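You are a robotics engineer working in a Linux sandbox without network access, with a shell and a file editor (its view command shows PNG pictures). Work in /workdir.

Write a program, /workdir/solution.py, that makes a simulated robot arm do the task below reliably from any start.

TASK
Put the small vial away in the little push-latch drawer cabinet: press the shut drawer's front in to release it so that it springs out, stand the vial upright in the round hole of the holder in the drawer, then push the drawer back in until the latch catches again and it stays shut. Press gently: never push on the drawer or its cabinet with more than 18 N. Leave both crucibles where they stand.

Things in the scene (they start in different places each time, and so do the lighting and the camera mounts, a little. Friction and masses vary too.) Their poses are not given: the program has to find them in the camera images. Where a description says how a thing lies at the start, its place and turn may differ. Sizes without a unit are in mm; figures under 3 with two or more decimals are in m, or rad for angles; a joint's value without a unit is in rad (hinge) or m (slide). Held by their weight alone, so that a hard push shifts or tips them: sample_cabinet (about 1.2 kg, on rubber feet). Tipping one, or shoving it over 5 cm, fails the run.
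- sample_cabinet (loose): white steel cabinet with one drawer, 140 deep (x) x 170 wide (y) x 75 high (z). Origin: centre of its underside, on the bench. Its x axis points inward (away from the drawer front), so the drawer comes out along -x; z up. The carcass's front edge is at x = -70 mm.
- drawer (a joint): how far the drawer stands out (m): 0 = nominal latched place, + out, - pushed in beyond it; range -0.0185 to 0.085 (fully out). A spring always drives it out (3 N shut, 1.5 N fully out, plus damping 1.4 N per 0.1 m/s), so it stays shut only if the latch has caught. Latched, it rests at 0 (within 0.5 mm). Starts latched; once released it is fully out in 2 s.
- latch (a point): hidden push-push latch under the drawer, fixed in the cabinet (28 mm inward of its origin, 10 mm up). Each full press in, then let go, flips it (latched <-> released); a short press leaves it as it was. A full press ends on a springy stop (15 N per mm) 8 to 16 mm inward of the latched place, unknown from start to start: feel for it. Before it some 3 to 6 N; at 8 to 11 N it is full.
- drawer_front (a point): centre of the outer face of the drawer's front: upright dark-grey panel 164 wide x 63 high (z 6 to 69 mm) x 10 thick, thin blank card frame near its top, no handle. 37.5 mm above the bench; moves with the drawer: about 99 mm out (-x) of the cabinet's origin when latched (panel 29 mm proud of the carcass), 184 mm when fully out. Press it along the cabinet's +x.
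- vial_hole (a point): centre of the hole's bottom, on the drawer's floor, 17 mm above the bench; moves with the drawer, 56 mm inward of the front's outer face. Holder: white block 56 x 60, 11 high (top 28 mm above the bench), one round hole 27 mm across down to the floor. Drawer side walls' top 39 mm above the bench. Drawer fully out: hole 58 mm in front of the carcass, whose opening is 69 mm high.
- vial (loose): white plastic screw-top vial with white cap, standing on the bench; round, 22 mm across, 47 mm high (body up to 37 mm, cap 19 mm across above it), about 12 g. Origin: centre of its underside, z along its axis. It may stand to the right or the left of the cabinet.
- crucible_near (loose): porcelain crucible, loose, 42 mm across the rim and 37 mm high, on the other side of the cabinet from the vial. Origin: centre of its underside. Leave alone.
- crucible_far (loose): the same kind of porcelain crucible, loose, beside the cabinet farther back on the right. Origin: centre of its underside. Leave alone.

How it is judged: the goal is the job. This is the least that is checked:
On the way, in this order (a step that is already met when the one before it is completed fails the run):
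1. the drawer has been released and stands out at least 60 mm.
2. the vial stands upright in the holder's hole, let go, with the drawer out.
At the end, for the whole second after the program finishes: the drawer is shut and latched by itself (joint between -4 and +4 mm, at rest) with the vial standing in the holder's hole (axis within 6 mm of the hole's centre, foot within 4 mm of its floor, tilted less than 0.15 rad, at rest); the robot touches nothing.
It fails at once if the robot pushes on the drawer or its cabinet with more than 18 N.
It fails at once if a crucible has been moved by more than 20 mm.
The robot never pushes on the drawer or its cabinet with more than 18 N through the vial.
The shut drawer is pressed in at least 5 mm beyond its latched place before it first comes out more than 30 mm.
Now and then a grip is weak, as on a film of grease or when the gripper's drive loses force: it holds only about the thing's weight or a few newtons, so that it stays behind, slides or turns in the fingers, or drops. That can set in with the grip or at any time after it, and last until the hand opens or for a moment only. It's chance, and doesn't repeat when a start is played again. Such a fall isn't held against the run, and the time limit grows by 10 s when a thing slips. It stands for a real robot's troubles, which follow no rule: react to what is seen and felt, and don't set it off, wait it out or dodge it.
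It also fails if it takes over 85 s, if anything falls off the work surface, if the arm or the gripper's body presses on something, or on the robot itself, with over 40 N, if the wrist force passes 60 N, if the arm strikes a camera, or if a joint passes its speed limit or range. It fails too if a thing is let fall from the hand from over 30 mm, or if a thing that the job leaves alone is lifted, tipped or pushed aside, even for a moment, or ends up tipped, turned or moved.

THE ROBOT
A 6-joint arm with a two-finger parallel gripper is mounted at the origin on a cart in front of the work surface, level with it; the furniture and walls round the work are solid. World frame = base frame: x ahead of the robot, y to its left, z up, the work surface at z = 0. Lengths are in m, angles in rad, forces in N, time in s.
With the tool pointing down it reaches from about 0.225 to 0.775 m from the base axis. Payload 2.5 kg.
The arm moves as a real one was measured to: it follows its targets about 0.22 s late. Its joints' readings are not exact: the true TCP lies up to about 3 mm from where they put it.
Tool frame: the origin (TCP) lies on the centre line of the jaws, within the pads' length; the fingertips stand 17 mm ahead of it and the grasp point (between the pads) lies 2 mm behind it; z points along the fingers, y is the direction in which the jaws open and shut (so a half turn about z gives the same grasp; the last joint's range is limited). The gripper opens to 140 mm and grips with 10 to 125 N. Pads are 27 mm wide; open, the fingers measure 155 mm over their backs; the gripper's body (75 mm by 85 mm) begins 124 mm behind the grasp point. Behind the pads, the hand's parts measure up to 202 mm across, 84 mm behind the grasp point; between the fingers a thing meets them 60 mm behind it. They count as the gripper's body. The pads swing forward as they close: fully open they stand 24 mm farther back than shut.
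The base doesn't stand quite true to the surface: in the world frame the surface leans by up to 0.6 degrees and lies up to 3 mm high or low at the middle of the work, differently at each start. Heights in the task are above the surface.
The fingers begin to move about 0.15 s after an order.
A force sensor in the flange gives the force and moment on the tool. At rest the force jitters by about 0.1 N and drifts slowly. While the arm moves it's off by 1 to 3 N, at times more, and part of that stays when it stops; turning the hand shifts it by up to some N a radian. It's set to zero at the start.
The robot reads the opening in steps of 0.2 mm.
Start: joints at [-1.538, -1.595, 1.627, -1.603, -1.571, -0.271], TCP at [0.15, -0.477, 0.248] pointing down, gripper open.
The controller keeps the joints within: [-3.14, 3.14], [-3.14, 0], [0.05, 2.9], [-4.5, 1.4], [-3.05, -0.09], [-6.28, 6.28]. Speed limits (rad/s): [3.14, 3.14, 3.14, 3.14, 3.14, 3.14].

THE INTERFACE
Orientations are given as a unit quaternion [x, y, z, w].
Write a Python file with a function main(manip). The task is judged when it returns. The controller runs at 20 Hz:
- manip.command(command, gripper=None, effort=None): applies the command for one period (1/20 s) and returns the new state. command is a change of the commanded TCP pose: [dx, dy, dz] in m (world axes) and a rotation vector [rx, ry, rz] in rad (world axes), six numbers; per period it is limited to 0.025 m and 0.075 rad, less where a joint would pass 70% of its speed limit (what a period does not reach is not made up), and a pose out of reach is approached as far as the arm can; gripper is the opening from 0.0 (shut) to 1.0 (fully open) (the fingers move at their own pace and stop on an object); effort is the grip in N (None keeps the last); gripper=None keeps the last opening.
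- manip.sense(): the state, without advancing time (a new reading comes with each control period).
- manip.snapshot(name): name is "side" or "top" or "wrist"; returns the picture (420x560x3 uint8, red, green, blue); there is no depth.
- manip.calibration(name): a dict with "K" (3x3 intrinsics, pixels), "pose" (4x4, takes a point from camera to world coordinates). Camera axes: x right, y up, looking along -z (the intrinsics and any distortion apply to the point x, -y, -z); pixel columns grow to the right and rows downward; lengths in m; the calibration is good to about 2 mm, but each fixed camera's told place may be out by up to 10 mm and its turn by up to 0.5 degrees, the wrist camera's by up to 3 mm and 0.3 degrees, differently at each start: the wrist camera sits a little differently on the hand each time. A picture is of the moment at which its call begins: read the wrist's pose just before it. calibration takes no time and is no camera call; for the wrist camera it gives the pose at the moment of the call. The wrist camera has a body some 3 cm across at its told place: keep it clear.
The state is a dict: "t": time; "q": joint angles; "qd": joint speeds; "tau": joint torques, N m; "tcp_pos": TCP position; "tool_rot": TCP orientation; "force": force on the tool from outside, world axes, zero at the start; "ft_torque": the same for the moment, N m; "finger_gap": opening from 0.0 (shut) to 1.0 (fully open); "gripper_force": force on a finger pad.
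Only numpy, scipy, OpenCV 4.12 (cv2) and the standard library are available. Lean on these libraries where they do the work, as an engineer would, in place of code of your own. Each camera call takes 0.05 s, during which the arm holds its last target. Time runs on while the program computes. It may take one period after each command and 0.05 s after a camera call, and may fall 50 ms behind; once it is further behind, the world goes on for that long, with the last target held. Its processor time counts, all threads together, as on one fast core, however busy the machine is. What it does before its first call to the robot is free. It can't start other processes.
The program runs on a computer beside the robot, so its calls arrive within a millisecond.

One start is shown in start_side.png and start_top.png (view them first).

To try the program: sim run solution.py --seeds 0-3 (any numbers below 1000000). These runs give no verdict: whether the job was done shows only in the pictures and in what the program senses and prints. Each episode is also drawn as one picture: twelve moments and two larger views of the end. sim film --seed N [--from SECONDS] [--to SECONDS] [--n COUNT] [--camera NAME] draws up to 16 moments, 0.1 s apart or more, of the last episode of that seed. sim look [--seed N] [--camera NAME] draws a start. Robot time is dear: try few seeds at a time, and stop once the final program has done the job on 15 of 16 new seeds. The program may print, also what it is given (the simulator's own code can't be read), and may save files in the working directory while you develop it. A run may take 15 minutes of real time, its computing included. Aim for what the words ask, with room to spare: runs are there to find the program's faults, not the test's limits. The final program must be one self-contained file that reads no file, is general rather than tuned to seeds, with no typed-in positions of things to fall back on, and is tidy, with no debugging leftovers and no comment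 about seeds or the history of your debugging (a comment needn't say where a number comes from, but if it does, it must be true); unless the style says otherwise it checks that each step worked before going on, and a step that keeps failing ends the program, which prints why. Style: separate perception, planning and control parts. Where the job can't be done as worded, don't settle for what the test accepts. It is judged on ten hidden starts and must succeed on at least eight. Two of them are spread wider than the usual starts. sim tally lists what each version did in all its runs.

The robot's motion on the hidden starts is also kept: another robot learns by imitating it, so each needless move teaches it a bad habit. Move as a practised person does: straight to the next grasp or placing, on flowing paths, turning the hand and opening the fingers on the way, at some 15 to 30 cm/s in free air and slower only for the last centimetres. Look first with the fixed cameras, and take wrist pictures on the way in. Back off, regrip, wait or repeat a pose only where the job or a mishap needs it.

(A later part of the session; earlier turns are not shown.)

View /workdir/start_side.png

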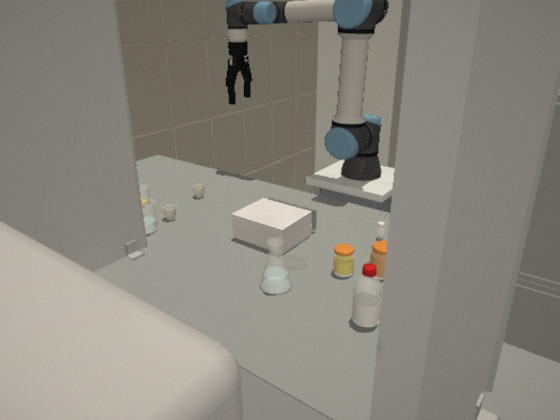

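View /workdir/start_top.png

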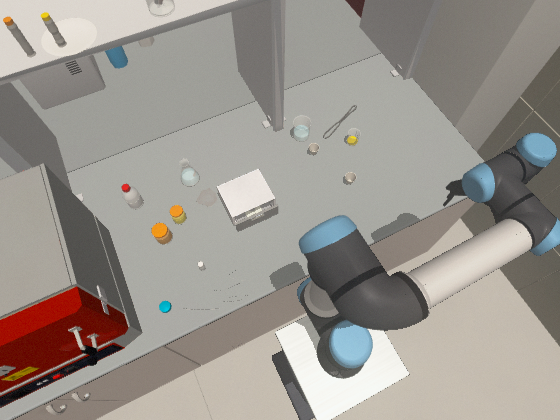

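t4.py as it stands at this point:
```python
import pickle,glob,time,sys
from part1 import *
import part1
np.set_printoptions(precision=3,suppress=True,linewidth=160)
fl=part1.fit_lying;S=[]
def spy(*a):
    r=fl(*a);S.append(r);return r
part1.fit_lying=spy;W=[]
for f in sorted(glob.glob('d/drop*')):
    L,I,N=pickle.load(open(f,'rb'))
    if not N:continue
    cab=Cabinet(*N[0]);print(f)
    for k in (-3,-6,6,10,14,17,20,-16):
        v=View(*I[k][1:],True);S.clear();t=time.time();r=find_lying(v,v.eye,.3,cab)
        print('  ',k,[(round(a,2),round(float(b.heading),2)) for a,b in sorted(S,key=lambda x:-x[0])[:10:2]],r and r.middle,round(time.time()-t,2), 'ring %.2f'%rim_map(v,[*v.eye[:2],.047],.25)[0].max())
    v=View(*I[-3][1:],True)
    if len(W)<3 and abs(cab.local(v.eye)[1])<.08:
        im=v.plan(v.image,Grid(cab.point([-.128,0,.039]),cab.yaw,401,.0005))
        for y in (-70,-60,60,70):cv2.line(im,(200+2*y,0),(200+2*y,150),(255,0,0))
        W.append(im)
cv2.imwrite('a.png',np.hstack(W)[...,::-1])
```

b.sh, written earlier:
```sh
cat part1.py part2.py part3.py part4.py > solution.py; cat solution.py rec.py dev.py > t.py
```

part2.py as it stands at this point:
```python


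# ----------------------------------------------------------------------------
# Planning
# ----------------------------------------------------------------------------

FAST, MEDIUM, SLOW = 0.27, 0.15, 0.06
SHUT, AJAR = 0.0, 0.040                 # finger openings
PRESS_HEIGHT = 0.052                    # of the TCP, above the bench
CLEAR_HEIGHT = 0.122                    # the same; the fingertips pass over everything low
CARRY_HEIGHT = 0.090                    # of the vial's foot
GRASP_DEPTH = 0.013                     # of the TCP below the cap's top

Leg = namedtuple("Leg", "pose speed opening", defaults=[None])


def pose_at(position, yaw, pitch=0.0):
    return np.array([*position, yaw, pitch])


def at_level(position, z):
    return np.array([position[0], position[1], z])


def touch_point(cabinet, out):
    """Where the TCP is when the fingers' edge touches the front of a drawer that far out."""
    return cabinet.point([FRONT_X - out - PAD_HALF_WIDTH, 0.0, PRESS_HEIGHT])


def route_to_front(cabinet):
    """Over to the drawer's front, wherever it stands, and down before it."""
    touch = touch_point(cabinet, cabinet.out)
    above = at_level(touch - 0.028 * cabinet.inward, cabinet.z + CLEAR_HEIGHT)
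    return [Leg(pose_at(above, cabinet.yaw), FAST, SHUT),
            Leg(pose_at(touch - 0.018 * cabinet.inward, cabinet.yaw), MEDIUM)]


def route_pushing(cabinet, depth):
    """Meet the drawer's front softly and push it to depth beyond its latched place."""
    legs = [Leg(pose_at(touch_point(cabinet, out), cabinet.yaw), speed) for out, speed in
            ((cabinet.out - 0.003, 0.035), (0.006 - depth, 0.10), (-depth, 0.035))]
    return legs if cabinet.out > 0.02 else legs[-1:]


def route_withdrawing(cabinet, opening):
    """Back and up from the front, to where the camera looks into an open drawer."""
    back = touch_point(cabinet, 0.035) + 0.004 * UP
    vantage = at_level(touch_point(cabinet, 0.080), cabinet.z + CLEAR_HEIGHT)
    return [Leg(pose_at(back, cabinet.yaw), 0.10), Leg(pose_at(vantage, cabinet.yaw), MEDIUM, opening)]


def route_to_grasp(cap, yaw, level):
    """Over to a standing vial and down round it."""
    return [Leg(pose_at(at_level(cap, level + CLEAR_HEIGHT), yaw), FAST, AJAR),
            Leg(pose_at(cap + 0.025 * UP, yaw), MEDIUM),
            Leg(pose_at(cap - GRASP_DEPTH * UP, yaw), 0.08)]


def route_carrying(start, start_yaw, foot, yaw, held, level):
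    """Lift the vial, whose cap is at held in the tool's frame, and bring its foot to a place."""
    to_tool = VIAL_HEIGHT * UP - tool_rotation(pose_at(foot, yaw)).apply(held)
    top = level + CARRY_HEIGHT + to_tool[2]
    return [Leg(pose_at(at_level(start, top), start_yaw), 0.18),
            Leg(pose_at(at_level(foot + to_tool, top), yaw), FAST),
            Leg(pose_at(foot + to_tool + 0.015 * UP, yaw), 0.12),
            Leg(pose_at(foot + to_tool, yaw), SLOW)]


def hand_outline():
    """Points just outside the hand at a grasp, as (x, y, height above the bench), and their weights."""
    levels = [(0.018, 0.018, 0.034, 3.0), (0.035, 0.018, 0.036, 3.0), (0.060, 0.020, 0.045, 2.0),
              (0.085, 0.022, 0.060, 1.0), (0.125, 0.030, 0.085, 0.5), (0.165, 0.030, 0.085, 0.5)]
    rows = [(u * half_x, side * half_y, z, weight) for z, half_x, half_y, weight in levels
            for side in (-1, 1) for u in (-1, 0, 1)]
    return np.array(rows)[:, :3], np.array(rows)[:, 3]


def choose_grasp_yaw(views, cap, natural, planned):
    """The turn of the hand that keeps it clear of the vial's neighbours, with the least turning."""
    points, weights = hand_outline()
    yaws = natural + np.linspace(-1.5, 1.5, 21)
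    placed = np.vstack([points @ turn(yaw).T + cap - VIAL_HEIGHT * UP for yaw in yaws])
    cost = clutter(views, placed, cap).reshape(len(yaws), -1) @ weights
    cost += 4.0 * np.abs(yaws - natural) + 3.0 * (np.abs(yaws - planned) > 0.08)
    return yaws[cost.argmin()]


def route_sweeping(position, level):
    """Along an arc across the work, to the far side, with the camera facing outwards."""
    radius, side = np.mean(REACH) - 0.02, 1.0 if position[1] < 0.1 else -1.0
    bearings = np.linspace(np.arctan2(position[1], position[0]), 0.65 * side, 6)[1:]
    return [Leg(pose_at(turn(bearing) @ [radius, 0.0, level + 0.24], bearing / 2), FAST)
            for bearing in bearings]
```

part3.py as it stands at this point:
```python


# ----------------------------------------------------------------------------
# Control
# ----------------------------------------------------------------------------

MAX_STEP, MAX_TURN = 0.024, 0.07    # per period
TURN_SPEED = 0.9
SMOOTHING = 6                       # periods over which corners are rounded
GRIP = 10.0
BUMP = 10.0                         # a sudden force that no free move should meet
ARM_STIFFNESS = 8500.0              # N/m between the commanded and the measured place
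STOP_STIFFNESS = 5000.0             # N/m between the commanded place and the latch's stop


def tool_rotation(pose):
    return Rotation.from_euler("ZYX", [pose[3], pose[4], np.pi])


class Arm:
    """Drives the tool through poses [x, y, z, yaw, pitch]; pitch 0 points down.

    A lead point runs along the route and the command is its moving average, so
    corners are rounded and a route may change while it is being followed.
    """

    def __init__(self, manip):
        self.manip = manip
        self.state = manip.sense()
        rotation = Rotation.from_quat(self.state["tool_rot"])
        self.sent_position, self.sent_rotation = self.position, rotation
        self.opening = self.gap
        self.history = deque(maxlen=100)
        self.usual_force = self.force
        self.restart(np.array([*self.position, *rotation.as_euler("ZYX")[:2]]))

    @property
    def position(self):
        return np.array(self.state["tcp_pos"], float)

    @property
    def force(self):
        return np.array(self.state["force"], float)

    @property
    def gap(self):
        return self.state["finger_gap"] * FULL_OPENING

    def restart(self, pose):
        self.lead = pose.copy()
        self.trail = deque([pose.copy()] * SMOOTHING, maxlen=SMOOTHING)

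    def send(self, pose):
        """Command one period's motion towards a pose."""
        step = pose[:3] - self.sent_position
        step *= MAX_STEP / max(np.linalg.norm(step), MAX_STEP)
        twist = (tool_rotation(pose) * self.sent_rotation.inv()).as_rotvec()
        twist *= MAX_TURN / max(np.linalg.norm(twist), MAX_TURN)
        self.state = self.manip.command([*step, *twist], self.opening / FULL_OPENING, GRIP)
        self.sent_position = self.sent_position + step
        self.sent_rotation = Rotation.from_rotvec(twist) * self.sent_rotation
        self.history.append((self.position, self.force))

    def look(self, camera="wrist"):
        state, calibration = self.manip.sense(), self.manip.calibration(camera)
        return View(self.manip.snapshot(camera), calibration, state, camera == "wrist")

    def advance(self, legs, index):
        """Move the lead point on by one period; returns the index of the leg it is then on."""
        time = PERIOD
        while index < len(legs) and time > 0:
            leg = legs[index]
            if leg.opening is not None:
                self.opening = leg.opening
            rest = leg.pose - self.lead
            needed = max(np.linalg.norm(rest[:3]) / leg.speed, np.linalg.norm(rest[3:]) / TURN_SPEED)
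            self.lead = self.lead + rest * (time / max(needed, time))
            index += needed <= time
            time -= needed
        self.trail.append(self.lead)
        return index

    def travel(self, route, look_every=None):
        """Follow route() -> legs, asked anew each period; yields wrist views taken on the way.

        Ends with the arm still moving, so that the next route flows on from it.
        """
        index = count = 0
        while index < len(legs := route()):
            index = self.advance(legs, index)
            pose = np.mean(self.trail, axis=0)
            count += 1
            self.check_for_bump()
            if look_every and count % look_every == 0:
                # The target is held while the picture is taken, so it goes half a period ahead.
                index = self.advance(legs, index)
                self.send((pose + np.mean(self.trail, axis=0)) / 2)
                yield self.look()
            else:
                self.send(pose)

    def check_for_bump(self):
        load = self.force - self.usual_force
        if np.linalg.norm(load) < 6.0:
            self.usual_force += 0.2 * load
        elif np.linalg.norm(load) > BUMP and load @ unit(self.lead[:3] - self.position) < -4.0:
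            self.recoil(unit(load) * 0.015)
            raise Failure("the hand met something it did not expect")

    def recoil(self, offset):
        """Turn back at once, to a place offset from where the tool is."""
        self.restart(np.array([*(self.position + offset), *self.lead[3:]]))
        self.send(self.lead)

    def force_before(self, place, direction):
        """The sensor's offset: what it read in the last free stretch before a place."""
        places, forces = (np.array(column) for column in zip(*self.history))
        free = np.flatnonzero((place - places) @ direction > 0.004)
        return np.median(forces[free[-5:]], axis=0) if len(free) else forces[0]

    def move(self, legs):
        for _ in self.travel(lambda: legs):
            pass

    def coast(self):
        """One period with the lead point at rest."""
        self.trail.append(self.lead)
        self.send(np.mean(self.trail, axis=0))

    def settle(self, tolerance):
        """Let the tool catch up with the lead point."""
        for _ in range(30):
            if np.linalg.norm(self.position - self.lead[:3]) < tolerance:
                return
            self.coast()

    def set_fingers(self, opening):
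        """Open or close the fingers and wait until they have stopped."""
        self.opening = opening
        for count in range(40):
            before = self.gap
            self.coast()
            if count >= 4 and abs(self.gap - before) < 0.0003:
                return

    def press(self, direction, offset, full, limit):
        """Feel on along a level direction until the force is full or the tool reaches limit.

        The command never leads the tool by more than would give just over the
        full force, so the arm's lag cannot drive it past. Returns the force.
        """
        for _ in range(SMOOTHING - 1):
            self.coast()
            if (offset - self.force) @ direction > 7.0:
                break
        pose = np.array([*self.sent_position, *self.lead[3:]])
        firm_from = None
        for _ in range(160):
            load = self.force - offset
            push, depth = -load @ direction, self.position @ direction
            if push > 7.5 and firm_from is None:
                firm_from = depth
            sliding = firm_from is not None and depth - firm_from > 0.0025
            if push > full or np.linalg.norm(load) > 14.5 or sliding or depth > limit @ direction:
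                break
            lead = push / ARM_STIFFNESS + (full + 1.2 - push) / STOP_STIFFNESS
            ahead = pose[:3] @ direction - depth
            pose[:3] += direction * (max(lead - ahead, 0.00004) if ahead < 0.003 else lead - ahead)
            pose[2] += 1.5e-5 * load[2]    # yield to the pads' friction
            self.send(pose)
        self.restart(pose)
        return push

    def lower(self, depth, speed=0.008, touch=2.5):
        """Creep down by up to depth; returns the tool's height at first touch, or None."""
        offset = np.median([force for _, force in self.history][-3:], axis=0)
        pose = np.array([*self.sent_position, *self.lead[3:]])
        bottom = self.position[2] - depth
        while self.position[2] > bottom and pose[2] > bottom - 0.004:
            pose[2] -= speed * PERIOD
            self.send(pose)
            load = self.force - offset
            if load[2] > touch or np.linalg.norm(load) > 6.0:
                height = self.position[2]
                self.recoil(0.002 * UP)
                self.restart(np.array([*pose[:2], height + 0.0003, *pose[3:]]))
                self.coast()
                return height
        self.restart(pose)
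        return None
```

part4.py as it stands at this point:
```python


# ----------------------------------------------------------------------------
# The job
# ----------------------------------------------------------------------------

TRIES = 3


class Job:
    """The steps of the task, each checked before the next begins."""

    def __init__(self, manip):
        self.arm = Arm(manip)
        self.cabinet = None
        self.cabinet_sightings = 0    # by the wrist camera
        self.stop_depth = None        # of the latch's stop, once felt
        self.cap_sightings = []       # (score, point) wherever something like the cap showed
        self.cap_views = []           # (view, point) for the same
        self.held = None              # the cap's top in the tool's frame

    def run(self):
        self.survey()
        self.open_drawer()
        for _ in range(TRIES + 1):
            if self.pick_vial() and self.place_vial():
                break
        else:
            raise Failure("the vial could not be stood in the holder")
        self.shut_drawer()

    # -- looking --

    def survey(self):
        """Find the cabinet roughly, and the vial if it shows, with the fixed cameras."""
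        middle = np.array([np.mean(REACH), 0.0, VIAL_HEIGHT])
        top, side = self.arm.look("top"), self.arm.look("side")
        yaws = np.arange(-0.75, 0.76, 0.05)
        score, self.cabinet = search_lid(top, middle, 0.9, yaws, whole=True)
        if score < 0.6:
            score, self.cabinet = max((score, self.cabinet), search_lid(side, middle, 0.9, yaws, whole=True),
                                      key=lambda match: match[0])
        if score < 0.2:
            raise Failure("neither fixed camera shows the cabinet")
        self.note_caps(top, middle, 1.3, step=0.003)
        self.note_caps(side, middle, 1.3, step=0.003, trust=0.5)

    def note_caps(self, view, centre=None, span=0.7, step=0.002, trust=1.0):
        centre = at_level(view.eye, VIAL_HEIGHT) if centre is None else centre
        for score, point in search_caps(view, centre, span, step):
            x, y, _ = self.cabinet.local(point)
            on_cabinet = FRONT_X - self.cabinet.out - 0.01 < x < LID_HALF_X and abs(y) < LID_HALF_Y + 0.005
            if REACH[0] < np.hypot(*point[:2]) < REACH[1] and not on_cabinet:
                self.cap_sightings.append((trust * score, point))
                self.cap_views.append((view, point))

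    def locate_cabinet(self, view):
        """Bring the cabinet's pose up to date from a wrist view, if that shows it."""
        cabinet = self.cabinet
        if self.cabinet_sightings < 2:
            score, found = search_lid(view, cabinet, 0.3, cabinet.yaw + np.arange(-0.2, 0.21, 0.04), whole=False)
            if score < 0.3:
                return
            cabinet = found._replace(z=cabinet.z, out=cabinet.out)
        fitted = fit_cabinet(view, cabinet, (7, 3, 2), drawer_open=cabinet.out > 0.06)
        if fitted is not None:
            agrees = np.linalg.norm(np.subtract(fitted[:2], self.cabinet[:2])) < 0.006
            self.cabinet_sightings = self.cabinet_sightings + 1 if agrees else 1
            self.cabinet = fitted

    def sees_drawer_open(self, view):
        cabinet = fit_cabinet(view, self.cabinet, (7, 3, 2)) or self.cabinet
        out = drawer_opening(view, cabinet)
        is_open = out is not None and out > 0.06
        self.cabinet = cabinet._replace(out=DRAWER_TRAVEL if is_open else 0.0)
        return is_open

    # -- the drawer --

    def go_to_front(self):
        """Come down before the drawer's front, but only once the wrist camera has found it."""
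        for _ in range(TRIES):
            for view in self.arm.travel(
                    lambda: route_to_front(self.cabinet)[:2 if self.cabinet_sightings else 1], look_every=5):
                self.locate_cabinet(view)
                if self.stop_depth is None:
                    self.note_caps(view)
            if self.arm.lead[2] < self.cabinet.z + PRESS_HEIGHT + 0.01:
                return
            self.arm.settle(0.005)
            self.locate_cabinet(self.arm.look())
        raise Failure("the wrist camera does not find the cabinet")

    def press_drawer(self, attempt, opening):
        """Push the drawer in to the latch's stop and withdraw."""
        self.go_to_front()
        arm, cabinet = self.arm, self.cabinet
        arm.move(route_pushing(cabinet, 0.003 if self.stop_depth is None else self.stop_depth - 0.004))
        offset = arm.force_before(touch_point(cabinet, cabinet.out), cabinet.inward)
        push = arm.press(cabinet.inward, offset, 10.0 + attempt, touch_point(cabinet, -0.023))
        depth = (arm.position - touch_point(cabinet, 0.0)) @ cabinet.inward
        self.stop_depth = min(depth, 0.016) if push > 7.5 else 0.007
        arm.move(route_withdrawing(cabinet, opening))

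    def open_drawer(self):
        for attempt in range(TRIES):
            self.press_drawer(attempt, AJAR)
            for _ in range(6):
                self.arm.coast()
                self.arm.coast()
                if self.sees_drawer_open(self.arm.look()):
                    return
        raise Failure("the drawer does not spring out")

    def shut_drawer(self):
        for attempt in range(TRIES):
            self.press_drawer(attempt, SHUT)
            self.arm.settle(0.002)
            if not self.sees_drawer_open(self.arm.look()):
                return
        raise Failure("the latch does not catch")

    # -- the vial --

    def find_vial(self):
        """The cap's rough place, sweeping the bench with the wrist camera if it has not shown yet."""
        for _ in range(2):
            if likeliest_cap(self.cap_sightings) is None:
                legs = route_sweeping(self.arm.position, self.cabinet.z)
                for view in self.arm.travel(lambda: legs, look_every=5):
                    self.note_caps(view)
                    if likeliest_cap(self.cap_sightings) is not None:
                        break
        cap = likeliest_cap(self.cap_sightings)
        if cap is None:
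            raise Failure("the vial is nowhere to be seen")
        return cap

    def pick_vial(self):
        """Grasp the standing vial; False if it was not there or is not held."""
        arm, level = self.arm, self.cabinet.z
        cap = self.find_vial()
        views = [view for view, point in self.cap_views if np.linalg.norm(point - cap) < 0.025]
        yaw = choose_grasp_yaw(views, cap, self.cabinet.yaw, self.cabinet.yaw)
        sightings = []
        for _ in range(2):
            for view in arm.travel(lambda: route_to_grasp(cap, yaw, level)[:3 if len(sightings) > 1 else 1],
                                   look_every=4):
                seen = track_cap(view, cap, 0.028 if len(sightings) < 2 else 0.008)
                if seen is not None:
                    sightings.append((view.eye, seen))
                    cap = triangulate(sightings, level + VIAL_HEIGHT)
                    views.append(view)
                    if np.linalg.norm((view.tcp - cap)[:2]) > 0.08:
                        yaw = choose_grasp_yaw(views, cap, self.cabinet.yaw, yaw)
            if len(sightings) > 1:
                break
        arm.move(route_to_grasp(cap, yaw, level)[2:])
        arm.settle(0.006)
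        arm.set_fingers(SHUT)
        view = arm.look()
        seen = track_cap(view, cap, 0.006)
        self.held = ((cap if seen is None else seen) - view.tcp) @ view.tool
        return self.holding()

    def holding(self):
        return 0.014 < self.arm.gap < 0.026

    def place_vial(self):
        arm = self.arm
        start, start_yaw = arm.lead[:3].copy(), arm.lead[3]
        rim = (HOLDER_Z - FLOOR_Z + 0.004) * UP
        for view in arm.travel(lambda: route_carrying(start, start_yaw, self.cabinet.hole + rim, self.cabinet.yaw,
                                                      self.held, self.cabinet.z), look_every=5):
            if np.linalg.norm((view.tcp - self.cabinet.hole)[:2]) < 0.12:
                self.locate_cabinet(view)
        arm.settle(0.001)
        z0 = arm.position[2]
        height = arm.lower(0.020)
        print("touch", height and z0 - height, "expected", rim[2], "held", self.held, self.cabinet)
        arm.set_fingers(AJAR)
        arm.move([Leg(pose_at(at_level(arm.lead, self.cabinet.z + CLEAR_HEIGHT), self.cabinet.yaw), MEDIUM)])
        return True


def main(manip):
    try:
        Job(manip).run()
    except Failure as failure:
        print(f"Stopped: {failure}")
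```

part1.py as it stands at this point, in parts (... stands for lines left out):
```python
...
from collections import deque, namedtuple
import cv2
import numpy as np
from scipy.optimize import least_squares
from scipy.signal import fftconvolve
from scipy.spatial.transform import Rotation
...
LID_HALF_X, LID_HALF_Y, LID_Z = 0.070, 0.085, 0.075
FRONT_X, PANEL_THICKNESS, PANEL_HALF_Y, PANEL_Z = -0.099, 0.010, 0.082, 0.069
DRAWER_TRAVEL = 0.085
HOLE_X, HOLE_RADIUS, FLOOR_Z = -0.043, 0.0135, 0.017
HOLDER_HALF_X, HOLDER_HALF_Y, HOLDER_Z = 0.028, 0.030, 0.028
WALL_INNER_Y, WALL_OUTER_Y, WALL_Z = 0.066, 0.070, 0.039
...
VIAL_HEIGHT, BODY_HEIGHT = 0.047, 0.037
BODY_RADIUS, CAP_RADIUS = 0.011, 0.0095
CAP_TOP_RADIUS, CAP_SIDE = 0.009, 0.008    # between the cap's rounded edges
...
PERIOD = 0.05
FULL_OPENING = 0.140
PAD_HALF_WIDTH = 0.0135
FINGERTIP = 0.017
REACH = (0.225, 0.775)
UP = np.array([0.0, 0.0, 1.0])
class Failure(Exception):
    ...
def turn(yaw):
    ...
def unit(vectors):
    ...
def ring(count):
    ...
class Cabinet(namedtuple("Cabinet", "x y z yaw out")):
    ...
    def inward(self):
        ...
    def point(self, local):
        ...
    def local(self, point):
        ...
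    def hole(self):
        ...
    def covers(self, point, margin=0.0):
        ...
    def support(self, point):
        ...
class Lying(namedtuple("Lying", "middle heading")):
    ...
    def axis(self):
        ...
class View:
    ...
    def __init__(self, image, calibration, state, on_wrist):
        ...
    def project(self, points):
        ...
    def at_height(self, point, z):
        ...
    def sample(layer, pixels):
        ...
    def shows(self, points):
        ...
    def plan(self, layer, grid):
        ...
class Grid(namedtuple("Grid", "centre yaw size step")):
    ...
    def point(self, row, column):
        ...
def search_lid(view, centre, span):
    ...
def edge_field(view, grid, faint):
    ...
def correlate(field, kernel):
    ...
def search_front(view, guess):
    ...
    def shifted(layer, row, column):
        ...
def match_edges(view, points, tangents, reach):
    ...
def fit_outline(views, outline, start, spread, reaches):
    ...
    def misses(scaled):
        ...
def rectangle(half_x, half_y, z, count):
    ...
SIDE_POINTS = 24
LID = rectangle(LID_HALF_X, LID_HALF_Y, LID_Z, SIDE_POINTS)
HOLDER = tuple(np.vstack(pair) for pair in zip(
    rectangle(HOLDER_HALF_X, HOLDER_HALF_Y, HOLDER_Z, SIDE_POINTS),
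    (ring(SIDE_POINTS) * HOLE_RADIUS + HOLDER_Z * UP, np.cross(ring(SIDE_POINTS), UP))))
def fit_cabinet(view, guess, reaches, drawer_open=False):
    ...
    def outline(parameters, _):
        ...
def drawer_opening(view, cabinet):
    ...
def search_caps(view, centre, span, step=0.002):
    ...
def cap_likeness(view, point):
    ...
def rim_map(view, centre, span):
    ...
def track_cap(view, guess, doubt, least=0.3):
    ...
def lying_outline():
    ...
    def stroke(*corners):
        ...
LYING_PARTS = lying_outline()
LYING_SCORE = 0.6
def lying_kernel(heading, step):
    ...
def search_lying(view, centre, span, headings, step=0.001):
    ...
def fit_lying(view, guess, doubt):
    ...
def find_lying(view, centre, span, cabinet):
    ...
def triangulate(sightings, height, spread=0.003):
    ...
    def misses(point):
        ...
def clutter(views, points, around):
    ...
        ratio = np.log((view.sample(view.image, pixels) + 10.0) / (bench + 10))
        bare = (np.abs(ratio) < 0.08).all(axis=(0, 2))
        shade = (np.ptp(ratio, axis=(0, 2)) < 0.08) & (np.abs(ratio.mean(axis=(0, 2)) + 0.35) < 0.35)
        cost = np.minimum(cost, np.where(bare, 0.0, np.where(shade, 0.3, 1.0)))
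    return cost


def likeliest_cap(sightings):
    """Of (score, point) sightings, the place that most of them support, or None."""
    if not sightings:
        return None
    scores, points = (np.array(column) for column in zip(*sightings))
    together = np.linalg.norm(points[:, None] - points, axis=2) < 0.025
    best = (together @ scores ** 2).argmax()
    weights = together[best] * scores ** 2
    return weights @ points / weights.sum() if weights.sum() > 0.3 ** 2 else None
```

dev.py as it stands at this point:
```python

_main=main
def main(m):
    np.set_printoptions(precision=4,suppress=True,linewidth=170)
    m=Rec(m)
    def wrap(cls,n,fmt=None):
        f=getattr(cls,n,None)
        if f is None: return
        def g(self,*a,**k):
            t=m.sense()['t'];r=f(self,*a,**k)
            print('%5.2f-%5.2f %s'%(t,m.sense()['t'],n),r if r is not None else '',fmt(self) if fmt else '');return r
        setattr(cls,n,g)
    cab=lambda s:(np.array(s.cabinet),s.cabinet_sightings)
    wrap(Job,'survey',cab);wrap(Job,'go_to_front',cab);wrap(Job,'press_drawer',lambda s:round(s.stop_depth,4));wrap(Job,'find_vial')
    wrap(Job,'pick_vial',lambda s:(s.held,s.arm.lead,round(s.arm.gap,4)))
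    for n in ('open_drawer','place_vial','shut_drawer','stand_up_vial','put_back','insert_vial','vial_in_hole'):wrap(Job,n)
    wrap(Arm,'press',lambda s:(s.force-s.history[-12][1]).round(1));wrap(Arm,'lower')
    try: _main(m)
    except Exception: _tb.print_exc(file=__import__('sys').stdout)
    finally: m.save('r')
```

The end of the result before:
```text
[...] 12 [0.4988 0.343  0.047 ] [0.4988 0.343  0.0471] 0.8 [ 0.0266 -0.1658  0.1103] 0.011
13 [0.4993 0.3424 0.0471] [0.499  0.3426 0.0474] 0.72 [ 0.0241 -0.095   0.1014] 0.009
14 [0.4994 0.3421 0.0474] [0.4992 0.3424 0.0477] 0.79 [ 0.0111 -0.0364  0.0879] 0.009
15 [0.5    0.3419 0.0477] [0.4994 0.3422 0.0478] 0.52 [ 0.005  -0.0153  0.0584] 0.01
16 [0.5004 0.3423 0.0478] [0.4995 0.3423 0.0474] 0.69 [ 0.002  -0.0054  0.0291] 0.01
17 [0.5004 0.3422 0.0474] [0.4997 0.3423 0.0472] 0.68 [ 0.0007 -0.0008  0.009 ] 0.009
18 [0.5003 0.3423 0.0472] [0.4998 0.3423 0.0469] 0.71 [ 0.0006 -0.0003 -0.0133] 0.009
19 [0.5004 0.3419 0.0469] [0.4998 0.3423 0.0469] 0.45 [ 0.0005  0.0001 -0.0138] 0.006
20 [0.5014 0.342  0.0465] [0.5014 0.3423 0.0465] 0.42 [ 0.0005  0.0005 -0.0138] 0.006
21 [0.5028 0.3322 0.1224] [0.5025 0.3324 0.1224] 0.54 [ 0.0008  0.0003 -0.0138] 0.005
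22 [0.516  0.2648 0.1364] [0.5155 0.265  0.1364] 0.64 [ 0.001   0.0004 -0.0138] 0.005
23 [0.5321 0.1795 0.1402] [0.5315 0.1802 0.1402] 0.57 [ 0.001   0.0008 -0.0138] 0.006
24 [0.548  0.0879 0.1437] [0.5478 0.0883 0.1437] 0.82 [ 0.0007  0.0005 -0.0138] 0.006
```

```bash
cd /workdir; python3 t4.py >/dev/null; cp a.png b.png; python3 - <<'E'
s=open('part2.py').read()
s=s.replace('''def route_to_front(cabinet):
    """Over to the drawer's front, wherever it stands, and down before it."""''','''def bow_outwards(position, cabinet):
    """A leg that keeps the way to the cabinet out over the bench, so that the camera sees all that side."""
    bearing = (np.arctan2(position[1], position[0]) + np.arctan2(cabinet.y, cabinet.x)) / 2
    return Leg(pose_at(turn(bearing) @ [np.mean(REACH) + 0.02, 0.0, position[2]], bearing), FAST, SHUT)


def route_to_front(cabinet):
    """Over to the drawer's front, wherever it stands, and down before it."""''')
s=s.replace("0.65 * side","0.7 * side")
s+='''

def route_looking(place, yaw, level, height, back):
    """Up, and to where the camera looks down on a place with the fingers out of the way."""
    return [Leg(pose_at(at_level(place - back * turn(yaw)[:, 0], level + height), yaw), FAST)]


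def nearest_yaw(yaw, natural):
    """Of the two turns of the hand that give the same grasp, the one nearer to natural."""
    return natural + (yaw - natural + np.pi / 2) % np.pi - np.pi / 2


def room_to_stand(vial, cabinet):
    """Whether the hand can lean over both ends of a lying vial."""
    along, across = np.meshgrid(np.linspace(-0.11, 0.11, 9), np.linspace(-0.075, 0.075, 5))
    swept = vial.middle + np.column_stack([along.ravel(), across.ravel(), 0 * along.ravel()]) @ turn(vial.heading).T
    wrists = vial.middle + np.outer([-0.22, 0.22], vial.axis)
    in_front = np.abs(np.arctan2(wrists[:, 1], wrists[:, 0])).max() < 0.85
    distances = np.hypot(wrists[:, 0], wrists[:, 1])
    return in_front and 0.2 < distances.min() and distances.max() < 0.78 and not cabinet.covers(swept).any()


def choose_free_place(views, near, cabinet):
    """A bare place on the bench where a vial that lies pointing away from the robot can be stood up."""
    patch = np.vstack([radius * ring(10) for radius in (0.02, 0.045, 0.07)]) + 0.015 * UP
    best = (np.inf, None)
    for bearing in np.arange(-0.6, 0.61, 0.05):
        for radius in (0.43, 0.46, 0.49):
            vial = Lying(turn(bearing) @ [radius, 0.0, cabinet.z + BODY_RADIUS], bearing)
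            if room_to_stand(vial, cabinet) and not cabinet.covers(vial.middle, margin=0.11):
                cost = clutter(views, vial.middle + patch, vial.middle).sum() + 10 * np.linalg.norm(vial.middle - near)
                best = min(best, (cost, vial), key=lambda choice: choice[0])
    if best[1] is None:
        raise Failure("there is no free place on the bench for the vial")
    return best[1]


def choose_level_grasp(vial, cabinet):
    """A grasp from above on a lying vial, across it or end to end: (fingertips' pose, opening).

    It is the one that keeps the fingers farthest from the drawer and the carcass.
    """
    front, hole = FRONT_X - cabinet.out, HOLE_X - cabinet.out
    # Obstacles as (least x, least y, most x, most y, thickness of a finger at their height).
    boxes = [(front, -PANEL_HALF_Y, front + PANEL_THICKNESS, PANEL_HALF_Y, 0.014),
             (-LID_HALF_X, -LID_HALF_Y, LID_HALF_X, LID_HALF_Y, 0.018),
             (front, WALL_INNER_Y, 0.0, WALL_OUTER_Y, 0.008), (front, -WALL_OUTER_Y, 0.0, -WALL_INNER_Y, 0.008)]
    tips = vial.middle[2] - 0.006
    if tips < cabinet.z + HOLDER_Z:
        boxes.append((hole - HOLDER_HALF_X, -HOLDER_HALF_Y, hole + HOLDER_HALF_X, HOLDER_HALF_Y, 0.008))
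    along, outwards, side = (axis.ravel() for axis in np.meshgrid(np.linspace(-1, 1, 7), [0, 0.5, 1], [-1, 1]))
    choices = []
    for twist, width, middle in ((0.0, 2 * BODY_RADIUS, -0.006), (np.pi / 2, VIAL_HEIGHT, 0.0)):
        yaw = nearest_yaw(vial.heading + twist, cabinet.yaw)
        for shift in np.linspace(-0.008, 0.008, 9):
            for spare in (0.008, 0.012, 0.018):
                centre = vial.middle + middle * vial.axis + shift * turn(yaw)[:, 0]
                room = spare / 2
                for *box, thickness in boxes:
                    fingers = np.column_stack([along * PAD_HALF_WIDTH,
                                               side * ((width + spare) / 2 + outwards * thickness), 0 * side])
                    points = cabinet.local(centre + fingers @ turn(yaw).T)[:, :2]
                    room = min(room, np.maximum(box[:2] - points, points - box[2:]).max(axis=1).min())
                merit = room - 0.15 * abs(shift) - 0.001 * twist
                choices.append((merit, pose_at(at_level(centre, tips), yaw), width + spare))
    return max(choices, key=lambda choice: choice[0])[1:]


def plan_standing_up(vial, natural):
    """Poses that take a lying vial with the hand leaning over its cap, and that hold it upright there."""
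    yaw = nearest_yaw(vial.heading, natural)
    lean = np.pi / 4 * np.sign(np.cos(yaw - vial.heading))
    # The pads' lowest corner is at the bench, beside the vial's shoulder.
    corner = vial.middle + 0.003 * vial.axis - BODY_RADIUS * UP
    taking = pose_at(corner, yaw, lean)
    taking[:3] -= tool_rotation(taking).apply([np.sign(lean) * PAD_HALF_WIDTH, 0.0, FINGERTIP])
    foot = tool_rotation(taking).inv().apply(vial.middle - vial.axis * VIAL_HEIGHT / 2 - taking[:3])
    standing = pose_at(vial.middle - BODY_RADIUS * UP, yaw, -lean)
    standing[:3] -= tool_rotation(standing).apply(foot)
    return taking, standing


def raised(pose, height):
    return pose + [0.0, 0.0, height, 0.0, 0.0]
'''
open('part2.py','w').write(s)

s=open('part3.py').read()
s=s.replace('''    def travel(self, route, look_every=None):''','''    def travel(self, route, look_every=None, until=lambda: False):''')
s=s.replace("while index < len(legs := route()):","while index < len(legs := route()) and not until():")
s=s.replace('''    def restart(self, pose):''','''    @property
    def holding(self):
        return self.opening == SHUT and self.gap > 0.014

    def restart(self, pose):''')
s=s.replace('''        offset = np.median([force for _, force in self.history][-3:], axis=0)
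''','')
s=s.replace('''            load = self.force - offset
            if load[2] > touch''','''            load = self.force - np.median([force for _, force in self.history][-9:-2], axis=0)
            if load[2] > touch''')
s=s.replace("def lower(self, depth, speed=0.008, touch=2.5):","def lower(self, depth, speed=0.008, touch=2.5, until=lambda: False):")
s=s.replace("and pose[2] > bottom - 0.004:","and pose[2] > bottom - 0.004 and not until():")
open('part3.py','w').write(s)

s=open('part4.py').read()
a=s.index("    def __init__(self, manip)");b=s.index("def main(")
s=s[:a]+'''    def __init__(self, manip):
        self.arm = Arm(manip)
        self.cabinet = None
        self.cabinet_found = False    # by the wrist camera
        self.stop_depth = None        # of the latch's stop, once felt
        self.caps = []                # (score, point, view) wherever something like the cap showed
        self.cap = None               # the top of the standing vial that is being fetched
        self.held = None              # the same, in the tool's frame, once it is grasped

    def run(self):
        self.survey()
        self.open_drawer()
        self.find_vial()
        for _ in range(5):
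            if self.grasp_vial() and self.carry_vial() and self.insert_vial() and self.release_vial():
                break
            if self.recover():
                break
        else:
            raise Failure("the vial could not be stood in the holder")
        self.shut_drawer()

    # -- looking --

    def survey(self):
        """Find the cabinet roughly, and the vial if it shows, with the fixed cameras."""
        middle = np.array([np.mean(REACH), 0.0, VIAL_HEIGHT])
        top = self.arm.look("top")
        score, self.cabinet = search_lid(top, middle, 0.9)
        if score < 0.75:
            score, self.cabinet = max((score, self.cabinet), search_lid(self.arm.look("side"), middle, 0.9),
                                      key=lambda match: match[0])
        if score < 0.2:
            raise Failure("neither fixed camera shows the cabinet")
        self.note_caps(top, middle, 1.3, step=0.003)

    def note_caps(self, view, centre=None, span=0.7, step=0.002):
        centre = at_level(view.eye, VIAL_HEIGHT) if centre is None else centre
        self.caps += [(score, point, view) for score, point in search_caps(view, centre, span, step)
                      if REACH[0] < np.hypot(*point[:2]) < REACH[1] and not self.cabinet.covers(point, 0.012)]

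    def locate_cabinet(self, view):
        """Bring the cabinet's pose up to date from a wrist view; False if that does not show it."""
        cabinet = self.cabinet
        if self.stop_depth is None:
            score, cabinet = search_front(view, cabinet)
            if score < 0.6:
                return False
        fitted = fit_cabinet(view, cabinet, (5, 3, 2), drawer_open=cabinet.out > 0.06)
        if fitted is not None:
            self.cabinet, self.cabinet_found = fitted, True
        return fitted is not None

    def sees_drawer_released(self, view):
        cabinet = fit_cabinet(view, self.cabinet, (7, 3, 2)) or self.cabinet
        released = (drawer_opening(view, cabinet) or 0.0) > 0.045
        self.cabinet = cabinet._replace(out=DRAWER_TRAVEL if released else 0.0)
        return released

    # -- the drawer --

    def go_to_front(self):
        """Come down before the drawer's front, but only once the wrist camera has found it."""
        arm, first = self.arm, self.stop_depth is None
        detour = [bow_outwards(arm.position, self.cabinet)] if first and likeliest_cap(self.caps, 0.5) is None else []
        for _ in range(TRIES):
            for view in arm.travel(lambda: detour + route_to_front(self.cabinet)[:2 if self.cabinet_found else 1],
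                                   look_every=5):
                if np.linalg.norm((view.eye - self.cabinet.hole)[:2]) < 0.22:
                    self.locate_cabinet(view)
                if first:
                    self.note_caps(view)
            if self.cabinet_found:
                return
            detour = []
            arm.settle(0.01)
            self.locate_cabinet(arm.look())
        raise Failure("the wrist camera does not find the cabinet")

    def press_drawer(self, attempt, opening):
        """Push the drawer in to the latch's stop and withdraw."""
        self.go_to_front()
        arm, cabinet = self.arm, self.cabinet
        arm.move(route_pushing(cabinet, 0.004 if self.stop_depth is None else self.stop_depth - 0.004))
        offset = arm.force_before(touch_point(cabinet, cabinet.out), cabinet.inward)
        push = arm.press(cabinet.inward, offset, 10.0 + attempt, touch_point(cabinet, -0.023))
        depth = (arm.position - touch_point(cabinet, 0.0)) @ cabinet.inward
        self.stop_depth = min(depth, 0.016) if push > 7.5 else 0.008
        arm.move(route_withdrawing(cabinet, opening))

    def open_drawer(self):
        for attempt in range(TRIES):
            self.press_drawer(attempt, AJAR)
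            for _ in range(8):
                if self.sees_drawer_released(self.arm.look()):
                    return
                self.arm.coast()
                self.arm.coast()
        raise Failure("the drawer does not spring out")

    def shut_drawer(self):
        for attempt in range(TRIES):
            self.press_drawer(attempt, SHUT)
            self.arm.settle(0.001)
            if not self.sees_drawer_released(self.arm.look()):
                return
        raise Failure("the latch does not catch")

    # -- the vial --

    def find_vial(self):
        """Bring the fingers round the vial, sweeping the bench for it if it has not shown yet."""
        for _ in range(2 * TRIES):
            cap = likeliest_cap(self.caps, 0.3)
            if cap is None:
                legs = route_sweeping(self.arm.position, self.cabinet.z)
                for view in self.arm.travel(lambda: legs, look_every=5,
                                            until=lambda: likeliest_cap(self.caps, 0.5) is not None):
                    self.note_caps(view)
                continue
            near = [np.linalg.norm(point - cap) < 0.025 for _, point, _ in self.caps]
            if self.reach_vial(cap, [view for (_, _, view), is_near in zip(self.caps, near) if is_near]):
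                return
            self.caps = [sighting for sighting, is_near in zip(self.caps, near) if not is_near]
        raise Failure("the vial is nowhere to be seen")

    def reach_vial(self, cap, views, doubt=0.028):
        """Bring the open fingers down round a standing vial; False if none is seen there."""
        arm, cabinet = self.arm, self.cabinet
        height = cabinet.support(cap) + VIAL_HEIGHT
        in_drawer = cabinet.covers(cap)
        yaw = cabinet.yaw if in_drawer else choose_grasp_yaw(views, cap, cabinet.yaw, cabinet.yaw)
        sightings = []

        def confirmed():
            return len(sightings) >= 2 and abs(cap[2] - height) < 0.013

        def follow(view):
            nonlocal cap, yaw
            seen = track_cap(view, cap, doubt if len(sightings) < 2 else 0.008, least=0.42)
            if seen is not None:
                sightings.append((view.eye, seen))
                cap = triangulate(sightings, height)
                views.append(view)
                if not in_drawer and np.linalg.norm((view.tcp - cap)[:2]) > 0.08:
                    yaw = choose_grasp_yaw(views, cap, cabinet.yaw, yaw)

        for _ in range(4):
            descending = False
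            for view in arm.travel(lambda: route_to_grasp(cap, yaw, height)[:3 if confirmed() else 1], look_every=4):
                follow(view)
            if confirmed():
                if arm.lead[2] > cap[2]:
                    continue
                self.cap = cap
                return True
            for _ in range(3):
                arm.coast()
            follow(arm.look())
        return False

    def grasp_vial(self):
        arm = self.arm
        arm.settle(0.005)
        arm.set_fingers(SHUT)
        view = arm.look()
        seen = track_cap(view, self.cap, 0.005)
        self.held = ((self.cap if seen is None else seen) - view.tcp) @ view.tool
        return arm.holding

    def held_slide(self, view):
        """How far the held vial has slid down in the fingers, judged by its cap; negative if up."""
        expected = view.tcp + view.tool @ self.held
        seen = track_cap(view, expected, 0.010, least=0.38)
        if seen is None:
            return 0.0
        eye, seen = (view.eye - view.tcp) @ view.tool, (seen - view.tcp) @ view.tool
        return (self.held[2] - eye[2]) * (seen[0] - self.held[0]) / (eye[0] - seen[0])

    def carry_vial(self, aim=np.zeros(3)):
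        """Bring the vial's foot to just above the hole; False if it is lost on the way."""
        arm = self.arm
        start, start_yaw = arm.lead[:3].copy(), arm.lead[3]
        holder_seen = False
        for view in arm.travel(lambda: route_carrying(start, start_yaw, self.cabinet.hole + ENTRY_HEIGHT * UP,
                                                      self.cabinet.yaw, self.held, self.cabinet.z),
                               look_every=5, until=lambda: not arm.holding):
            if (slide := self.held_slide(view)) > 0.004:
                self.held = self.held + [0.0, 0.0, slide]
            if np.linalg.norm((view.tcp - self.cabinet.hole)[:2]) < 0.12:
                holder_seen |= self.locate_cabinet(view)
        if arm.holding and not holder_seen and not self.locate_cabinet(arm.look()):
            raise Failure("the holder is not to be seen in the open drawer")
        return arm.holding

    def insert_vial(self):
        """Lower the vial until it is felt to stand on the floor of the hole."""
        arm = self.arm
        for shift in ((0, 0), (-0.002, 0), (0.002, 0)):
            foot = self.cabinet.hole + turn(self.cabinet.yaw) @ [*shift, ENTRY_HEIGHT]
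            entry = pose_holding(foot, self.cabinet.yaw, self.held)
            arm.move([Leg(entry, SLOW)])
            arm.settle(0.002)
            height = arm.lower(arm.position[2] - entry[2] + ENTRY_HEIGHT + 0.003, until=lambda: not arm.holding)
            if not arm.holding:
                return False
            # In a weak grip the vial is pushed up in the fingers with no force to tell of it.
            slide = self.held_slide(arm.look())
            slide = slide if abs(slide) > 0.004 else 0.0
            self.held = self.held + [0.0, 0.0, slide]
            sunk = entry[2] - (arm.position[2] if height is None else height) + slide
            if sunk > ENTRY_HEIGHT - 0.005:
                return True
            arm.move([Leg(raised(arm.lead, 0.008), SLOW)])
            self.locate_cabinet(arm.look())
        self.put_down()
        return False

    def release_vial(self):
        """Let go, and see on the way out that the vial stands in the hole."""
        arm, cabinet = self.arm, self.cabinet
        arm.set_fingers(AJAR)
        legs = [Leg(raised(arm.lead, cabinet.z + CLEAR_HEIGHT - arm.lead[2]), MEDIUM),
                route_to_front(cabinet)[0]._replace(opening=None)]
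        seated = [sees_vial_seated(view, cabinet) for view in arm.travel(lambda: legs, look_every=4)]
        return any(seated[-2:]) or sees_vial_seated(arm.look(), cabinet)

    # -- mishaps --

    def put_down(self):
        """Stand a vial that will not go in on the bench, to take it afresh."""
        arm = self.arm
        place = choose_free_place([arm.look("top"), arm.look()], arm.position, self.cabinet)
        foot = place.middle + (0.015 - BODY_RADIUS) * UP
        arm.move(route_carrying(arm.lead[:3].copy(), arm.lead[3], foot, arm.lead[3], self.held, self.cabinet.z))
        arm.settle(0.002)
        arm.lower(0.024, until=lambda: not arm.holding)

    def recover(self):
        """Find a lost vial and bring the fingers round it, standing; True if it is in the hole already."""
        arm = self.arm
        place = arm.position
        arm.set_fingers(AJAR) if arm.holding else None
        for _ in range(6):
            view, cap, lying = self.look_for_vial(place)
            if lying is not None:
                place = self.right_vial(view, lying)
            elif sees_vial_seated(view, self.cabinet):
                return True
            elif self.reach_vial(cap, [view], doubt=0.012):
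                return False
        raise Failure("the fallen vial could not be taken up again")

    def look_for_vial(self, place):
        """Look round a place, ever more widely: (view, the cap if it stands, the vial if it lies)."""
        arm, cabinet = self.arm, self.cabinet
        yaw = arm.lead[3] if abs(arm.lead[3] - cabinet.yaw) < 0.7 else cabinet.yaw
        for height, back, span in ((0.14, 0.04, 0.22), (0.22, 0.12, 0.36), (0.22, -0.04, 0.36), (0.26, 0.2, 0.5)):
            rise = raised(arm.lead, max(0.0, cabinet.z + CLEAR_HEIGHT - arm.lead[2]))
            arm.move([Leg(rise, MEDIUM, AJAR)] + route_looking(place, yaw, cabinet.z, height, back))
            arm.settle(0.008)
            view = arm.look()
            if np.linalg.norm((view.eye - cabinet.hole)[:2]) < 0.12:
                self.locate_cabinet(view)
            cap = find_standing(view, place, span, self.cabinet)
            lying = None if cap is not None else find_lying(view, view.eye, span + 0.06, self.cabinet)
            if cap is not None or lying is not None:
                return view, cap, lying
        raise Failure("the fallen vial is nowhere to be seen")

    def right_vial(self, view, vial):
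        """Stand a lying vial up, or lay it where there is room for that; returns where it then is."""
        arm, cabinet = self.arm, self.cabinet
        resting = cabinet.support(vial.middle) + BODY_RADIUS
        yaw = nearest_yaw(vial.heading, cabinet.yaw) if room_to_stand(vial, cabinet) \\
            else choose_level_grasp(vial, cabinet)[0][3]
        above = pose_at(at_level(vial.middle - 0.03 * turn(yaw)[:, 0], cabinet.z + CLEAR_HEIGHT), yaw)
        arm.move([Leg(above, MEDIUM)])
        arm.settle(0.004)
        closer = arm.look()
        score, again = fit_lying(closer, vial, 0.008)
        if score < LYING_SCORE - 0.1:
            return vial.middle
        spread = 0.006 if cabinet.covers(vial.middle) else 0.002
        middle = triangulate([(view.eye, vial.middle), (closer.eye, again.middle)], resting, spread)
        vial = Lying(closer.at_height(again.middle, middle[2]), again.heading)
        if room_to_stand(vial, cabinet):
            return self.stand_vial_up(vial)
        return self.move_lying_vial(vial, choose_free_place([view, closer, arm.look("top")], vial.middle, cabinet))

    def stand_vial_up(self, vial):
        arm = self.arm
        taking, standing = plan_standing_up(vial, arm.lead[3])
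        arm.move([Leg(raised(taking, 0.06), MEDIUM, AJAR), Leg(raised(taking, 0.008), SLOW)])
        arm.settle(0.002)
        if arm.lower(0.016) is not None:
            arm.move([Leg(raised(arm.lead, 0.002), SLOW)])
        bench = arm.lead[2] - 0.002 - taking[2]
        arm.set_fingers(SHUT)
        if arm.holding:
            arm.move([Leg(raised(taking, 0.04), MEDIUM), Leg(raised(standing, 0.04), MEDIUM),
                      Leg(raised(standing, bench + 0.008), SLOW)])
            arm.settle(0.002)
            arm.lower(0.016, until=lambda: not arm.holding)
        arm.set_fingers(AJAR)
        return vial.middle

    def move_lying_vial(self, vial, target):
        arm = self.arm
        tips, opening = choose_level_grasp(vial, self.cabinet)
        taking = raised(tips, FINGERTIP)
        top = self.cabinet.z + CLEAR_HEIGHT
        creep = 0.022 if self.cabinet.covers(vial.middle) else 0.010
        arm.move([Leg(raised(taking, top - taking[2]), MEDIUM, opening)])
        arm.settle(0.002)
        arm.move([Leg(raised(taking, creep), SLOW / 2)])
        arm.settle(0.002)
        if arm.lower(arm.position[2] - taking[2]) is not None:
            arm.move([Leg(raised(arm.lead, 0.0015), SLOW)])
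        arm.set_fingers(SHUT)
        if not arm.holding:
            return vial.middle
        twist = nearest_yaw(target.heading - vial.heading, target.heading - taking[3])
        laying = pose_at(target.middle + turn(twist) @ (arm.position - vial.middle), taking[3] + twist)
        legs = [Leg(raised(taking, top - taking[2]), MEDIUM), Leg(raised(laying, top - laying[2]), FAST),
                Leg(raised(laying, 0.012), 0.10)]
        for _ in arm.travel(lambda: legs, until=lambda: not arm.holding):
            pass
        if arm.holding:
            arm.settle(0.002)
            arm.lower(0.022, until=lambda: not arm.holding)
            arm.set_fingers(arm.gap + 0.012)
        return arm.position


'''+s[b:]
s=s.replace("            descending = False\n","").replace("def carry_vial(self, aim=np.zeros(3)):","def carry_vial(self):")
s=s.replace("        arm.set_fingers(AJAR) if arm.holding else None\n","        if arm.holding:\n            arm.set_fingers(AJAR)\n")
s=s.replace("[Leg(rise, MEDIUM, AJAR)]","[Leg(rise, MEDIUM, max(arm.opening, AJAR))]")
open('part4.py','w').write(s)

s=open('part2.py').read()
s=s.replace('''def route_to_grasp(cap, yaw, level):
    """Over to a standing vial and down round it."""
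    return [Leg(pose_at(at_level(cap, level + CLEAR_HEIGHT), yaw), FAST, AJAR),''','''def route_to_grasp(cap, yaw, height):
    """Over to a standing vial, whose cap is at about a height, and down round it."""
    return [Leg(pose_at(at_level(cap, height + CLEAR_HEIGHT - VIAL_HEIGHT), yaw), FAST, AJAR),''')
a=s.index("def route_carrying");b=s.index("def hand_outline")
s=s[:a]+'''def pose_holding(foot, yaw, held):
    """The pose that puts the vial's foot at a place, its cap being at held in the tool's frame."""
    return pose_at(foot + VIAL_HEIGHT * UP - tool_rotation(pose_at(foot, yaw)).apply(held), yaw)


def route_carrying(start, start_yaw, foot, yaw, held, level):
    """Lift the held vial and bring its foot to a place."""
    end = pose_holding(foot, yaw, held)
    over = raised(end, level + CARRY_HEIGHT - foot[2])
    return [Leg(pose_at(at_level(start, over[2]), start_yaw), 0.18), Leg(over, FAST),
            Leg(raised(end, 0.015), 0.12), Leg(end, SLOW)]


'''+s[b:]
r='''def raised(pose, height):
    return pose + [0.0, 0.0, height, 0.0, 0.0]
'''
s=s.replace("\n\n"+r,"").replace("def at_level(",r+"\n\ndef at_level(")
s=s.replace("GRASP_DEPTH =","ENTRY_HEIGHT = 0.015                    # of the vial's foot above the hole's floor, before it goes in\nGRASP_DEPTH =")
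open('part2.py','w').write(s)

s=open('part1.py').read()
s=s[:s.index("def likeliest_cap")]+'''def likeliest_cap(sightings, least):
    """Of sightings (score, point, view), the place that most of them support, if enough do."""
    if not sightings:
        return None
    scores, points = (np.array(column) for column in list(zip(*sightings))[:2])
    together = np.linalg.norm(points[:, None] - points, axis=2) < 0.025
    weights = together[(together @ scores ** 2).argmax()] * scores ** 2
    return weights @ points / weights.sum() if weights.sum() > least ** 2 else None


def find_standing(view, centre, span, cabinet):
    """The cap's top on a vial that stands near centre, or None."""
    score, grid = rim_map(view, [*centre[:2], cabinet.support(centre) + VIAL_HEIGHT], span)
    rough = grid.point(*np.unravel_index(score.argmax(), score.shape))
    cap = view.at_height(rough, cabinet.support(rough) + VIAL_HEIGHT)
    return track_cap(view, cap, 0.004, least=0.64)


def sees_vial_seated(view, cabinet):
    """Whether the cap shows where it is on a vial that stands in the hole."""
    expected = cabinet.hole + VIAL_HEIGHT * UP
    cap = track_cap(view, expected, 0.008, least=0.42)
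    return cap is not None and np.linalg.norm(cap - expected) < 0.004
'''
open('part1.py','w').write(s)
s=open('dev.py').read()
s=s.replace("s.cabinet_sightings","s.cabinet_found").replace("wrap(Job,'find_vial')","")
s=s.replace("wrap(Job,'pick_vial',lambda s:(s.held,s.arm.lead,round(s.arm.gap,4)))","wrap(Job,'grasp_vial',lambda s:(s.held,s.arm.lead,round(s.arm.gap,4)));wrap(Job,'carry_vial',lambda s:(s.held,np.array(s.cabinet),'entry %.4f'%s.arm.lead[2],'gf %.1f'%s.arm.state['gripper_force']))")
s=s.replace("('open_drawer','place_vial','shut_drawer','stand_up_vial','put_back','insert_vial','vial_in_hole')","('reach_vial','shut_drawer','stand_vial_up','put_down','insert_vial','release_vial','recover','move_lying_vial','right_vial')")
s=s.replace("wrap(Job,'go_to_front',cab);","wrap(Job,'look_for_vial');")
s=s.replace("r if r is not None else ''","(r[1:] if n=='look_for_vial' else r) if r is not None else ''")
open('dev.py','w').write(s)
E
sh b.sh; sim run t.py --seeds 20-23
```

View /workdir/b.png

```text
seed 20: ran (23.45 s, 0.05 s of it while the program computed)
  peaks (forces smoothed over 0.04 s; joint_speed as a share of its limit): {'wrist_N': 10.9, 'joint_speed': 0.26}
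  printed:
     0.00- 0.05 survey  (array([0.5975, 0.0875, 0.    , 0.    , 0.    ]), False)
     4.10- 6.55 press 10.029113672950894 [-5.5 -0.5  4.9]
     0.05- 7.60 press_drawer  0.0124
     7.95- 9.80 reach_vial True 
     9.80-10.50 grasp_vial True (array([ 0.001 ,  0.0004, -0.0125]), array([0.4997, 0.3424, 0.0349, 0.921 , 0.    ]), 0.0206)
    10.50-12.65 carry_vial True (array([ 0.001 ,  0.0004, -0.0125]), array([0.5962, 0.0961, 0.0011, 0.021 , 0.0853]), 'entry 0.0676', 'gf 12.5')
    13.05-15.05 lower 0.05410914523661016 
    12.65-15.10 insert_vial True 
    15.10-16.30 release_vial True 
    18.45-20.40 press 10.278909548544307 [-6.3 -0.   3.5]
    16.30-21.45 press_drawer  0.0129
    16.30-22.10 shut_drawer  
    d/r_610076.pkl
seed 21: ran (24.7 s)
  peaks (forces smoothed over 0.04 s; joint_speed as a share of its limit): {'wrist_N': 11.13, 'joint_speed': 0.2}
  printed:
     0.00- 0.10 survey  (array([ 0.6147,  0.0146,  0.    , -0.25  ,  0.    ]), False)
     3.85- 6.50 press 10.064395455121687 [-6.   0.4  3.7]
     0.10- 7.55 press_drawer  0.0129
     7.75-10.25 reach_vial True 
    10.25-10.90 grasp_vial True (array([-0.    ,  0.0004, -0.0128]), array([ 0.58  , -0.3567,  0.0383, -0.2374,  0.    ]), 0.0206)
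    10.90-13.60 carry_vial True (array([-0.    ,  0.0004, -0.0128]), array([ 0.6224,  0.011 ,  0.0014, -0.2379,  0.086 ]), 'entry 0.0674', 'gf 12.6')
    13.95-15.90 lower 0.05467498084662428 
    13.60-15.95 insert_vial True 
    15.95-17.15 release_vial True 
    19.30-21.70 press 10.061348481319495 [-2.2  0.4 -2. ]
    17.15-22.75 press_drawer  0.0132
    17.15-23.40 shut_drawer  
    d/r_598827.pkl
seed 22: ran (23.35 s)
  peaks (forces smoothed over 0.04 s; joint_speed as a share of its limit): {'wrist_N': 10.97, 'joint_speed': 0.2}
  printed:
     0.00- 0.05 survey  (array([ 0.6858, -0.0743,  0.    ,  0.1   ,  0.    ]), False)
     3.45- 6.00 press 10.529997599768043 [-6.4 -0.5  2.8]
     0.05- 7.05 press_drawer  0.0124
     7.10- 9.15 reach_vial True 
     9.15- 9.85 grasp_vial True (array([ 0.0004,  0.0007, -0.0125]), array([0.4042, 0.2228, 0.0305, 0.103 , 0.    ]), 0.0206)
     9.85-12.25 carry_vial True (array([ 0.0004,  0.0007, -0.0125]), array([ 0.6919, -0.0675, -0.0027,  0.1046,  0.0862]), 'entry 0.0642', 'gf 12.6')
    12.70-14.90 lower 0.048695519367551676 
    12.25-14.95 insert_vial True 
    14.95-16.15 release_vial True 
    18.30-20.35 press 10.047608103637142 [-5.5 -0.8  2.6]
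    16.15-21.40 press_drawer  0.0128
    16.15-22.05 shut_drawer  
    d/r_595640.pkl
seed 23: ran (23.65 s)
  peaks (forces smoothed over 0.04 s; joint_speed as a share of its limit): {'wrist_N': 11.38, 'joint_speed': 0.25}
  printed:
     0.00- 0.05 survey  (array([ 0.6129,  0.0409,  0.    , -0.2   ,  0.    ]), False)
     3.70- 6.65 press 10.269803177466269 [-6.   0.3  3.3]
     0.05- 7.70 press_drawer  0.0146
     7.75- 9.50 reach_vial True 
     9.50-10.20 grasp_vial True (array([ 0.0006,  0.0005, -0.0124]), array([ 0.509 ,  0.3271,  0.0374, -0.2259,  0.    ]), 0.0206)
    10.20-12.30 carry_vial True (array([ 0.0006,  0.0005, -0.0124]), array([ 0.6126,  0.0539,  0.0049, -0.224 ,  0.0861]), 'entry 0.0716', 'gf 12.6')
    12.70-15.20 lower  
    12.30-15.25 insert_vial True 
    15.25-16.50 release_vial True 
    18.65-20.65 press 10.273924062277384 [-5.9  0.5  3.8]
    16.50-21.70 press_drawer  0.0149
    16.50-22.35 shut_drawer  
    d/r_624505.pkl
seed 20 drawn, picture: /workdir/pics/film_26_20.png
seed 21 drawn, picture: /workdir/pics/film_26_21.png
seed 22 drawn, picture: /workdir/pics/film_26_22.png
seed 23 drawn, picture: /workdir/pics/film_26_23.png
4 run
```

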